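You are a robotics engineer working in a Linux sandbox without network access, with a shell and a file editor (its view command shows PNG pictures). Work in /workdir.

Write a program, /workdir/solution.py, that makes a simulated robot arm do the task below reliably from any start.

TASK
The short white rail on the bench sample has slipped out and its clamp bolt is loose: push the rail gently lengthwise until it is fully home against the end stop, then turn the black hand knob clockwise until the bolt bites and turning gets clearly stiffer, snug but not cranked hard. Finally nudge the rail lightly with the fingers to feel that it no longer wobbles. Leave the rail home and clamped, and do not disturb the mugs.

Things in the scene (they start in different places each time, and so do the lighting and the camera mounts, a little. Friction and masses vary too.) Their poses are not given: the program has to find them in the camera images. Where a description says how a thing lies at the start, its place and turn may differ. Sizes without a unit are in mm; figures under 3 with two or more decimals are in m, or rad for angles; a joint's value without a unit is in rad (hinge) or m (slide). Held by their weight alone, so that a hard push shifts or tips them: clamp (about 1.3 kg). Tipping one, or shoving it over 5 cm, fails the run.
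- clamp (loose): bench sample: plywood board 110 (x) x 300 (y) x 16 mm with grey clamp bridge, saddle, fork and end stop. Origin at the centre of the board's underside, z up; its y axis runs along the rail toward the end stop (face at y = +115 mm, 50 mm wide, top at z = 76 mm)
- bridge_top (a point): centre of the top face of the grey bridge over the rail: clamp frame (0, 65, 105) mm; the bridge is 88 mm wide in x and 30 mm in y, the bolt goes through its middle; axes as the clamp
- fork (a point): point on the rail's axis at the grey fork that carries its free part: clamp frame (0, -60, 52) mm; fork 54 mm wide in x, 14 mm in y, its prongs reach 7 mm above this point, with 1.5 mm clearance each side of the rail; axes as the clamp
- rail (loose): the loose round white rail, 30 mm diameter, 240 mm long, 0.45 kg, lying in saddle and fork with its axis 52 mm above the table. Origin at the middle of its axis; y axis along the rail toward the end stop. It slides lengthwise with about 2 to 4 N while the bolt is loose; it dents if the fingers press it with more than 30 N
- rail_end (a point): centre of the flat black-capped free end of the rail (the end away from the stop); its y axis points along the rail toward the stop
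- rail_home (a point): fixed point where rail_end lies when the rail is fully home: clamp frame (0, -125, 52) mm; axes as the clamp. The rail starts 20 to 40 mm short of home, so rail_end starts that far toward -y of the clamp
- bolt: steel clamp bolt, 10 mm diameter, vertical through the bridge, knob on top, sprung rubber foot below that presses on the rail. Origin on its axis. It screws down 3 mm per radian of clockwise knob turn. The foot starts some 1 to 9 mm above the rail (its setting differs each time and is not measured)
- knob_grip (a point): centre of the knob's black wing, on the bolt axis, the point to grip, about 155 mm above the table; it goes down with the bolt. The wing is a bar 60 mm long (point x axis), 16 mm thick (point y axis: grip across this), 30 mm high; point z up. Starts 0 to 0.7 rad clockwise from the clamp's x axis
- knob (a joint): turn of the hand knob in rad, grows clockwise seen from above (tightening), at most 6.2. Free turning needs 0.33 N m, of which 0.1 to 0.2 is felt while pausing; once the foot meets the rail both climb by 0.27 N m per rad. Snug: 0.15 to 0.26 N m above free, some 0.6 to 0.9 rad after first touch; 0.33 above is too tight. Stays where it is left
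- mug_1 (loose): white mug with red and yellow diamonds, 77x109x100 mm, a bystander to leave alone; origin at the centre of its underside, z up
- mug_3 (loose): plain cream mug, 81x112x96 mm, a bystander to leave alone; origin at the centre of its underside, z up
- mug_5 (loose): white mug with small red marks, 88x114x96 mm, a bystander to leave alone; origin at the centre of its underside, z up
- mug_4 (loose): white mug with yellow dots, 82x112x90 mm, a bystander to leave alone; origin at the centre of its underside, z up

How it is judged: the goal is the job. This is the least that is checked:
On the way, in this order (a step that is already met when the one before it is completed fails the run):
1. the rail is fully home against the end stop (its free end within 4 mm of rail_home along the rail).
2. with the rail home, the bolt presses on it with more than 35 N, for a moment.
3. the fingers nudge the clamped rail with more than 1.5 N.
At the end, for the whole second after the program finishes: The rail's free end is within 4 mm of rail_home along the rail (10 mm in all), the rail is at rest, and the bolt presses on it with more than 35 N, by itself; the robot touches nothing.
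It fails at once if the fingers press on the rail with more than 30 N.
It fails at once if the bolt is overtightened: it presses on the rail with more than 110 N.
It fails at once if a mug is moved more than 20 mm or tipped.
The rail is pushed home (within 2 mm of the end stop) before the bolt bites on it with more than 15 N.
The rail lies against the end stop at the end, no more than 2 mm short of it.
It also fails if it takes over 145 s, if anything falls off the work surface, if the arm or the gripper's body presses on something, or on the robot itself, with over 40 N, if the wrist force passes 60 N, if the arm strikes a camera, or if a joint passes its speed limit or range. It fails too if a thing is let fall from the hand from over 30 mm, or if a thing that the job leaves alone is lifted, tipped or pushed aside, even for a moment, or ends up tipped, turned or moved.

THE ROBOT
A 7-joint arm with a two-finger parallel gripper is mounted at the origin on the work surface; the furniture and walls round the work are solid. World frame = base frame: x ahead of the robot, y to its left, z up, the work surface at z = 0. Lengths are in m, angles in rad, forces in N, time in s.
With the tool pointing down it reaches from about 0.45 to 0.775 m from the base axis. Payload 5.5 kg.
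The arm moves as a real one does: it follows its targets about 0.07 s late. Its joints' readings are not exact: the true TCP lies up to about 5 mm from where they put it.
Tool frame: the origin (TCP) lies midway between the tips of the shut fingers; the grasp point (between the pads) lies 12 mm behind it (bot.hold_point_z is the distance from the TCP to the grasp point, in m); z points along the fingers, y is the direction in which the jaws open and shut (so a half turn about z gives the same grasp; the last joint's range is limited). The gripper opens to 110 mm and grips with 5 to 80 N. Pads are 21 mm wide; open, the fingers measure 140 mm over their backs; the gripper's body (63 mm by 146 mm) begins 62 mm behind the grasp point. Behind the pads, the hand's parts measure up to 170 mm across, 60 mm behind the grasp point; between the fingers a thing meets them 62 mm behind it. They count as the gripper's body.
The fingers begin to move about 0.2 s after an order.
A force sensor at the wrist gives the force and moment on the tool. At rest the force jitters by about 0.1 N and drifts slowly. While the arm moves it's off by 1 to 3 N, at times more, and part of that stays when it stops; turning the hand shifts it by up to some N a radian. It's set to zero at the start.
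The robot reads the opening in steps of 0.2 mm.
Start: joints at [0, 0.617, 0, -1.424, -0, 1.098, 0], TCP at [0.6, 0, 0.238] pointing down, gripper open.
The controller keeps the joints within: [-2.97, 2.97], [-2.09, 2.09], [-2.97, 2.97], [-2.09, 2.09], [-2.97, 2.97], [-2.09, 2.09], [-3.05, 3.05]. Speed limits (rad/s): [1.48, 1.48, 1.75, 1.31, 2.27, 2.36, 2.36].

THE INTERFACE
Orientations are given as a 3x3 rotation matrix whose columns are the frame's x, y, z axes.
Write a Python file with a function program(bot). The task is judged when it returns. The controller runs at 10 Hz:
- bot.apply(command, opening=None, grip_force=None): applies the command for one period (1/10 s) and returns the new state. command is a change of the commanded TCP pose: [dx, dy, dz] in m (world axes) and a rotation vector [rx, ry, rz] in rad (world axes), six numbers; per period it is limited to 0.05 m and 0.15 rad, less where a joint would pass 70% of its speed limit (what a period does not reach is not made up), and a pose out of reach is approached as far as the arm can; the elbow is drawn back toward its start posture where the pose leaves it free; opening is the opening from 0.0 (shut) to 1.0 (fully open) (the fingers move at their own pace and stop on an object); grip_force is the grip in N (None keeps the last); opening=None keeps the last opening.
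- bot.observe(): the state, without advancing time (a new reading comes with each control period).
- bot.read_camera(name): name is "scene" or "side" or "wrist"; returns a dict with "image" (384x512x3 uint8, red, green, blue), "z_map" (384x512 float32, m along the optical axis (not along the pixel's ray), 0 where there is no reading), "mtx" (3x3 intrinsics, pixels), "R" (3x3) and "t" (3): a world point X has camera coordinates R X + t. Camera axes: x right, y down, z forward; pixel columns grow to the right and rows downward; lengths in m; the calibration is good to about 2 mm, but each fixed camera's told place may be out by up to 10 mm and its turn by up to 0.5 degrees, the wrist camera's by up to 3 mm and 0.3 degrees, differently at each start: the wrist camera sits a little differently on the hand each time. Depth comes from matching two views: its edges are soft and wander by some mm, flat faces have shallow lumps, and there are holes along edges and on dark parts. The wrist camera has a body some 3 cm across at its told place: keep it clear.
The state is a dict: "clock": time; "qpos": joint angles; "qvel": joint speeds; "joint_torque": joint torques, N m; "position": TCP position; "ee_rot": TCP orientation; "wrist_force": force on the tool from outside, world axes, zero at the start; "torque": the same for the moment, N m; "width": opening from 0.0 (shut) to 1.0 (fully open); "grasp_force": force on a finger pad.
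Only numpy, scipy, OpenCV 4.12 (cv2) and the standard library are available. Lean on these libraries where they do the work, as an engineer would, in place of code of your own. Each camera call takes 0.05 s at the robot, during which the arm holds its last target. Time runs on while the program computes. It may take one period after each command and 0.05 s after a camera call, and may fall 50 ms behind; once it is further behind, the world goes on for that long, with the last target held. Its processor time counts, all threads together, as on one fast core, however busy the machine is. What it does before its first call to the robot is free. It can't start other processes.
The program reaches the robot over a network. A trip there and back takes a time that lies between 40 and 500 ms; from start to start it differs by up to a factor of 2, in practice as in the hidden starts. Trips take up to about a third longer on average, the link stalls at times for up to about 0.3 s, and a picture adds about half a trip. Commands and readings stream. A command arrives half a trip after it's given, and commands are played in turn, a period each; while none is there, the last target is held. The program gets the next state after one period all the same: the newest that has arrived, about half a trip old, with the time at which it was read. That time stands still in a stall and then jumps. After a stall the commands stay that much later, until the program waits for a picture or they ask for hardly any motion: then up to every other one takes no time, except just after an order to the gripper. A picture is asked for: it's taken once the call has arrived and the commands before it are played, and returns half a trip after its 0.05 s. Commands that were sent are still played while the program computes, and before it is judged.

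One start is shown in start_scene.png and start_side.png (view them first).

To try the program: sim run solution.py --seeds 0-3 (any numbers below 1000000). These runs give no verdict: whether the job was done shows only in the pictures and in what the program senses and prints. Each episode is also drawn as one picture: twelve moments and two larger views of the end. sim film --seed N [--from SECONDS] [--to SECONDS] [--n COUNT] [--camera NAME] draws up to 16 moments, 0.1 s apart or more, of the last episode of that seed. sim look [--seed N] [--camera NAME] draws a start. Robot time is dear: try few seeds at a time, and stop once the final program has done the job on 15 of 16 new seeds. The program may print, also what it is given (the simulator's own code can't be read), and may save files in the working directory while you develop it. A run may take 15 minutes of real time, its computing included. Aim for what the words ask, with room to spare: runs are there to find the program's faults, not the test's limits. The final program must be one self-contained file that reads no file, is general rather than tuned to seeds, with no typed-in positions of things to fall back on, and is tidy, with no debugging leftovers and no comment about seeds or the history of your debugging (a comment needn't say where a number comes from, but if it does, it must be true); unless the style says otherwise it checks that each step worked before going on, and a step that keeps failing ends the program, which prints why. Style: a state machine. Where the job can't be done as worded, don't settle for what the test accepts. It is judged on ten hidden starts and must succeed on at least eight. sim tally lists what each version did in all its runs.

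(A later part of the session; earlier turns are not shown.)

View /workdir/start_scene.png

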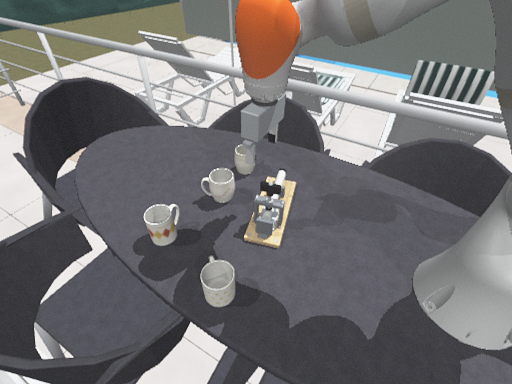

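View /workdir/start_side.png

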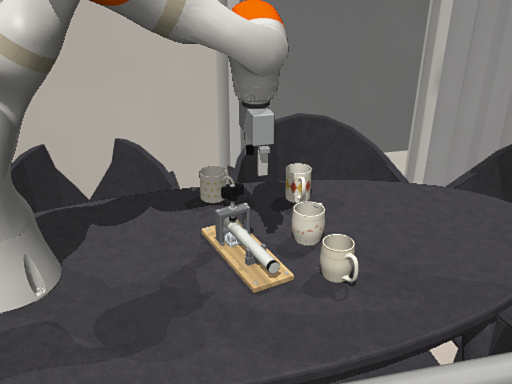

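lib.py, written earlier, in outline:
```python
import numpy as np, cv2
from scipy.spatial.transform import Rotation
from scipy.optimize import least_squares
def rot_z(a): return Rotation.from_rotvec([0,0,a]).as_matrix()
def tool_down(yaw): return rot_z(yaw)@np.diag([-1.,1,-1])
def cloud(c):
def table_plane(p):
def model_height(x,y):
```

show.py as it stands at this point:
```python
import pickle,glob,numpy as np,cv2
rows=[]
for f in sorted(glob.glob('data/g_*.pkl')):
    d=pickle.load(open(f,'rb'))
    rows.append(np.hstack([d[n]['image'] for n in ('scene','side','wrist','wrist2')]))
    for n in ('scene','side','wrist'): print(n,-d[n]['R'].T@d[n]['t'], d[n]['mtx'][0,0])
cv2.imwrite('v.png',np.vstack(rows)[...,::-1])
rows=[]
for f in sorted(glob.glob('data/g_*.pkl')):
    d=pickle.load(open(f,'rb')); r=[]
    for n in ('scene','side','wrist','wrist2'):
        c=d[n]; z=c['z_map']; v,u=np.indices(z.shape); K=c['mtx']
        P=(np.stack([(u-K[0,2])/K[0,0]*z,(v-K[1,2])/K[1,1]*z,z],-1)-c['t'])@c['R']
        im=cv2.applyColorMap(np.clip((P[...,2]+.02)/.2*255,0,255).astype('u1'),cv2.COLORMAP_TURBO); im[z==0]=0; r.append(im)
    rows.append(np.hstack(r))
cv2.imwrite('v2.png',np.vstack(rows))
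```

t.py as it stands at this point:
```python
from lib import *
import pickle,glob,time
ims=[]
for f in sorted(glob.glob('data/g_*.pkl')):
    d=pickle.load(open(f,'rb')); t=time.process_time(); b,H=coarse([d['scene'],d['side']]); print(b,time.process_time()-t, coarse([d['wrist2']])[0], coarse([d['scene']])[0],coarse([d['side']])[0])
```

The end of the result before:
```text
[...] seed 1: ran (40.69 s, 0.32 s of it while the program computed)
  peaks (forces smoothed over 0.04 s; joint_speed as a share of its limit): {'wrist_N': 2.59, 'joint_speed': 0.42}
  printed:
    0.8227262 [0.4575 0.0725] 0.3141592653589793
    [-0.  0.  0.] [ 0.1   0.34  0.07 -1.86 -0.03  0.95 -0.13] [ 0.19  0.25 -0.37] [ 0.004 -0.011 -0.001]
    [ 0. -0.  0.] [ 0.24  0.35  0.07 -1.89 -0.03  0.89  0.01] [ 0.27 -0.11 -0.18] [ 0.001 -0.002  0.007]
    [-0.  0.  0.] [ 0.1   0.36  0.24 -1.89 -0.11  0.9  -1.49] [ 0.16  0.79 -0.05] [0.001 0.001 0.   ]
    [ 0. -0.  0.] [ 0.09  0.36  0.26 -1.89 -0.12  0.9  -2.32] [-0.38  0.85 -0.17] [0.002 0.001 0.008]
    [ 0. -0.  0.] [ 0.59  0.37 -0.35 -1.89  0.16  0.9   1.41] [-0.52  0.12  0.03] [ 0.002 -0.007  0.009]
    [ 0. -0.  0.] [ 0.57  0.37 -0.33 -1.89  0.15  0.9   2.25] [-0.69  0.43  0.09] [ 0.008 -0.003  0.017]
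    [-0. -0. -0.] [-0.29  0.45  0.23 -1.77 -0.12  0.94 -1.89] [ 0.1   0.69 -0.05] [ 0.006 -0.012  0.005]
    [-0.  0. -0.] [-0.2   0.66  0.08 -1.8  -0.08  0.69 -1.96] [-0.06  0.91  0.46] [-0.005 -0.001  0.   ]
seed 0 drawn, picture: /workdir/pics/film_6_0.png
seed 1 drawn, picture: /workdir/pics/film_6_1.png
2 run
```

```bash
cd /workdir; cat > show.py <<'E'
import pickle,glob,numpy as np,cv2
from lib import *
rows=[]
for f in sorted(glob.glob('data/h_*.pkl')):
    d=pickle.load(open(f,'rb'))
    im=[c['image'] for c,s in d['v']]
    rows+= [np.hstack(im[:4]),np.hstack(im[4:])]
cv2.imwrite('v.png',np.vstack(rows)[...,::-1])
E
python show.py
```

View /workdir/v.png

View /workdir/pics/film_6_0.png

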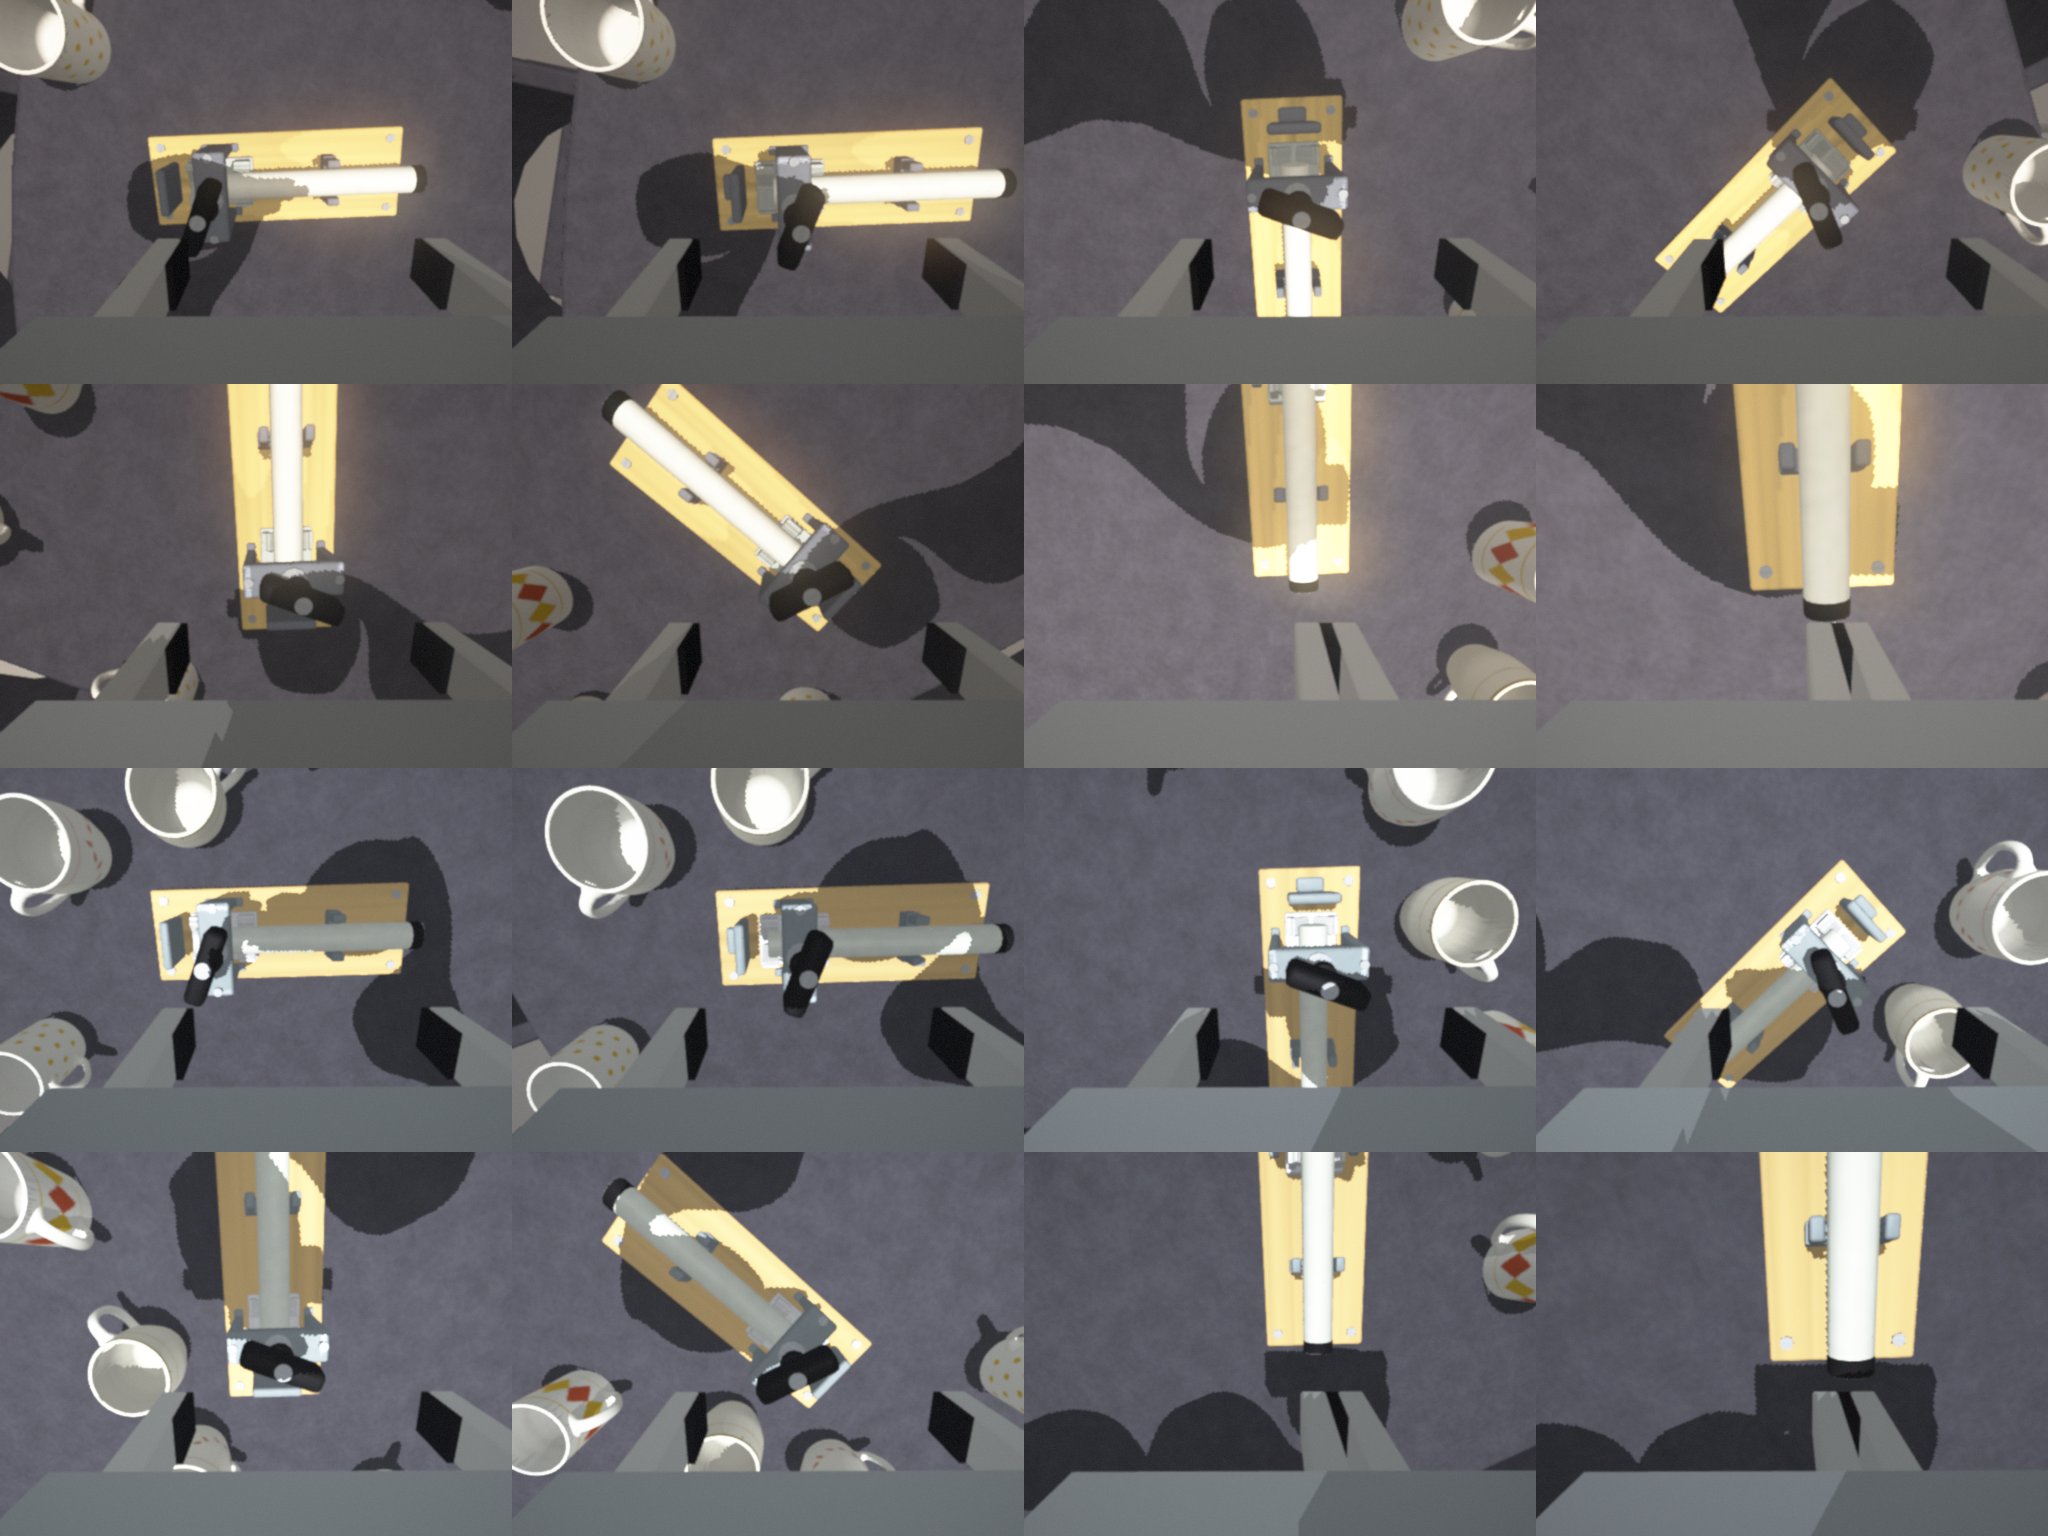

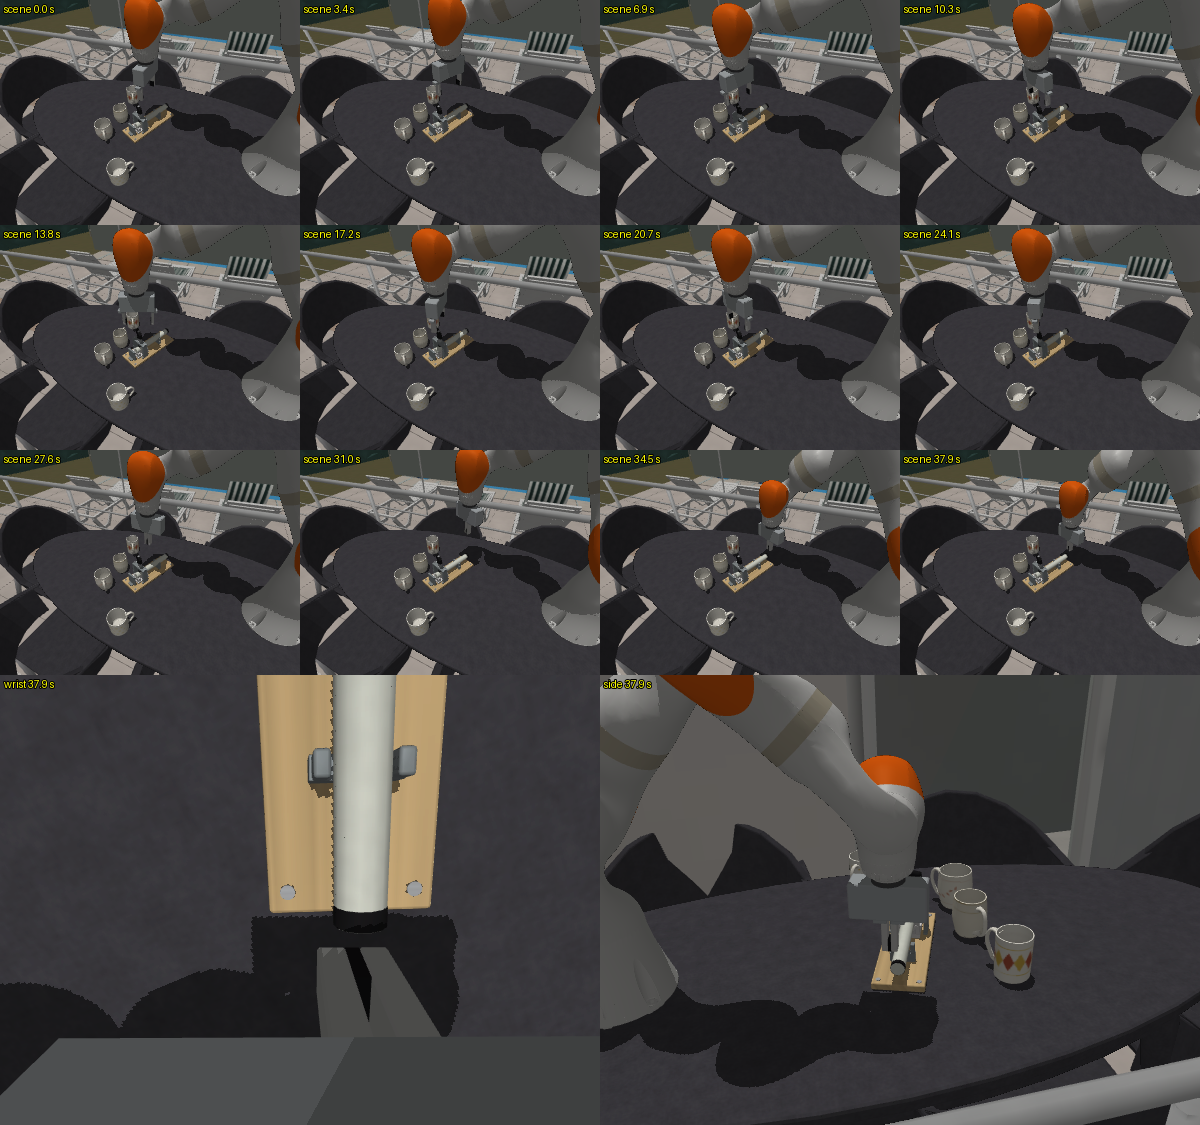

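```bash
cd /workdir; cat >> lib.py <<'E'
def on_plane(c,uv,z,w):
    K=c['mtx']; o=-c['R'].T@c['t']
    d=np.c_[(uv-K[:2,2])/np.diag(K)[:2],np.ones(len(uv))]@c['R']
    n=np.r_[-w[:2],1]; return o+d*((z+w[2]-o@n)/(d@n))[:,None]
def loc(p,pose): return (p[...,:2]-pose[:2])@rot_z(pose[2])[:2,:2]
def rectfit(p,pose,half,gate):
    def res(q): return (abs(loc(p,q))-half).max(1)
    for g in gate:
        p0=p; p=p0[abs(res(pose))<g]; pose=least_squares(res,pose,loss='cauchy',f_scale=g/4).x; r=res(pose); p=p0
    return pose,np.median(r),r.std(),len(r)
def contour(m): return np.vstack(cv2.findContours(m.astype('u1'),cv2.RETR_EXTERNAL,cv2.CHAIN_APPROX_NONE)[0])[:,0].astype(float)
E
cat > t.py <<'E'
from lib import *
import pickle,glob,time
np.set_printoptions(precision=4,suppress=True)
rows=[]
for f in sorted(glob.glob('data/h_*.pkl')):
    d=pickle.load(open(f,'rb')); pose0=np.r_[d['c'][0],d['c'][1]]; ims=[]
    for i,(c,s) in enumerate(d['v']):
        P=cloud(c); p=P.reshape(-1,3); w=table_plane(p[np.isfinite(p[:,0])]); h=P[...,2]-P[...,:2]@w[:2]-w[2]
        L=loc(P,pose0); near=(abs(L[...,0])<.075)&(abs(L[...,1])<.175)
        a=rectfit(on_plane(c,contour(near&(h>.008)),.016,w),pose0,[.055,.15],(.02,.008,.004))
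        im=c['image'].astype(float); yel=(im[...,0]-im[...,2])/(im[...,0]+im[...,2]+20)
        b=rectfit(on_plane(c,contour(near&(yel>.15)),.016,w),pose0,[.055,.15],(.02,.008,.004))
        print(i,w,'depth',a[0],'%.4f %.4f %d'%a[1:],'col',b[0],'%.4f %.4f %d'%b[1:], np.nanmedian(h[near&(yel>.15)]))
        L=loc(P,a[0]); k=(np.hypot(L[...,0],L[...,1]-.065)<.045)&(h>.135)&(h<.19)
        if k.sum()>50:
            top=np.percentile(h[k],80); k2=k&(h>top-.008); r=cv2.minAreaRect((L[k2]*1000).astype('f4'))
            print('     knob',top,np.round(np.r_[r[0],r[1],r[2]],1))
        k=(abs(L[...,0])<.007)&(h>.055)&(h<.075)&(L[...,1]<0)&(L[...,1]>-.2); print('     rail',np.sort(L[k][:,1])[[0,5,10]],np.median(h[k]))
        if i in(1,2,6):
            o=np.zeros((600,1000,3),'u1'); k=near&np.isfinite(h)&(h<.19)
            for (x,y),z,col in zip(L[k],h[k],c['image'][k]): o[np.clip(int(560-z*2800),0,599),np.clip(int(520+y*2800),0,999)]=np.maximum(col,70)
            ims.append(o)
    rows.append(np.vstack(ims))
cv2.imwrite('v.png',np.hstack(rows)[...,::-1])
E
python t.py
```

View /workdir/v.png

```text
0 [-0.0047  0.0015  0.0001] depth [0.4504 0.0725 0.3576] -0.0008 0.0010 610 col [0.4509 0.0738 0.3548] -0.0002 0.0006 597 0.01598332673754113
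     knob 0.16949661992975182 [-2.6 68.6 30.4 66.  46.7]
     rail [-0.1588 -0.1565 -0.1555] 0.0661670106686627
1 [-0.0045  0.0009 -0.    ] depth [0.4505 0.0722 0.3564] -0.0007 0.0009 646 col [0.451  0.0736 0.3544] -0.0002 0.0006 650 0.015982558297547186
     knob 0.16927625651117367 [ 1.  65.8 16.8 60.3 69.2]
     rail [-0.1647 -0.1611 -0.1598] 0.06620561945487909
2 [-0.0054 -0.0025  0.0008] depth [0.4496 0.0694 0.3563] -0.0006 0.0013 555 col [0.4489 0.0704 0.3559] -0.0002 0.0009 483 0.01614721663908449
     knob 0.16916806190883565 [ 0.6 66.1 16.9 58.4 67.9]
     rail [-0.0826 -0.0818 -0.0814] 0.066170846574015
3 [-0.0037 -0.0032  0.0001] depth [0.451  0.0687 0.3528] -0.0007 0.0010 476 col [0.4498 0.069  0.3548] -0.0001 0.0006 448 0.01598358595747215
     knob 0.16934732959310428 [ 0.2 66.1 15.3 60.7 68. ]
     rail [-0.0639 -0.062  -0.0601] 0.06620340248276183
4 [-0.0006  0.0003 -0.0014] depth [0.4531 0.0711 0.3551] -0.0007 0.0015 548 col [0.454  0.0704 0.3565] -0.0000 0.0011 512 0.015982516100100087
     knob 0.16916823736615264 [ 0.5 66.  17.4 59.5 67. ]
     rail [-0.0968 -0.0961 -0.0961] 0.06617218609021391
5 [-0.0001 -0.0014 -0.0013] depth [0.4531 0.0705 0.3498] -0.0008 0.0010 572 col [0.453  0.0702 0.353 ] -0.0001 0.0007 492 0.01597206784061921
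     knob 0.16911921170637842 [ 0.  64.7 17.1 59.4 68.2]
     rail [-0.1622 -0.1601 -0.1572] 0.0661340047223564
6 [-0.0055 -0.0012  0.0007] depth [0.449  0.0721 0.3533] -0.0008 0.0009 454 col [0.4485 0.0721 0.354 ] -0.0003 0.0010 602 0.015950741297399998
     rail [-0.1582 -0.1564 -0.1558] 0.06610274569089578
7 [-0.0054 -0.0024  0.0013] depth [0.4494 0.0726 0.3478] -0.0009 0.0008 517 col [0.4486 0.0724 0.3518] -0.0005 0.0009 666 0.015981640200580165
     rail [-0.1605 -0.1592 -0.1579] 0.06620902400862524
0 [-0.0012  0.004  -0.0005] depth [ 0.6037 -0.0284 -0.3884] -0.0009 0.0011 598 col [ 0.6045 -0.0278 -0.3884] -0.0007 0.0009 697 0.015934228042679292
     knob 0.16916841113393025 [-2.3 67.9 23.6 67.2 56.9]
     rail [-0.1505 -0.1474 -0.145 ] 0.0660113791964169
1 [-0.0011  0.0034 -0.0007] depth [ 0.6042 -0.028  -0.3888] -0.0010 0.0011 678 col [ 0.605  -0.0277 -0.3904] -0.0006 0.0007 650 0.015950113609726993
     knob 0.16919407494376015 [ 0.1 65.4 16.2 59.1 68. ]
     rail [-0.153  -0.1507 -0.1473] 0.06609537052794999
2 [-0.008   0.0005  0.0035] depth [ 0.6052 -0.0285 -0.39  ] -0.0006 0.0011 497 col [ 0.6045 -0.0279 -0.388 ] -0.0008 0.0010 577 0.015927044235158692
     knob 0.1691167268153038 [ 1.  66.3 16.4 58.9 67.8]
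     rail [-0.0819 -0.0814 -0.081 ] 0.0660248991520181
3 [-0.0078 -0.0037  0.0035] depth [ 0.6052 -0.0283 -0.388 ] -0.0006 0.0010 464 col [ 0.6042 -0.028  -0.3893] -0.0006 0.0008 529 0.015796127439206123
     knob 0.16917045538667397 [ 0.8 66.8 15.  61.  67.5]
     rail [-0.0734 -0.0704 -0.0681] 0.066012444731024
4 [ 0.0027 -0.0033 -0.0026] depth [ 0.6044 -0.0281 -0.385 ] -0.0007 0.0015 611 col [ 0.6049 -0.0288 -0.3852] -0.0008 0.0010 561 0.015932008427812408
     knob 0.16905792657062882 [ 0.2 66.9 17.  59.6 67.6]
     rail [-0.0946 -0.0938 -0.0937] 0.06610339816050585
5 [-0.0003 -0.0062 -0.0006] depth [ 0.6062 -0.0265 -0.3933] -0.0008 0.0011 594 col [ 0.6061 -0.0258 -0.3922] -0.0007 0.0009 554 0.01589939645843311
     knob 0.1690472978650996 [ 0.1 65.  17.3 58.8 68.6]
     rail [-0.1515 -0.1494 -0.1467] 0.06606644876460453
6 [-0.0084  0.002   0.0034] depth [ 0.6051 -0.0261 -0.3959] -0.0009 0.0009 452 col [ 0.6048 -0.0252 -0.3906] -0.0007 0.0005 461 0.015979839207352266
     rail [-0.1499 -0.1477 -0.147 ] 0.06608467642918806
7 [-0.0086  0.0011  0.0039] depth [ 0.6057 -0.0266 -0.3975] -0.0009 0.0009 538 col [ 0.6054 -0.0258 -0.392 ] -0.0008 0.0006 523 0.015964816230855557
     rail [-0.1525 -0.1506 -0.148 ] 0.066124839363627
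```

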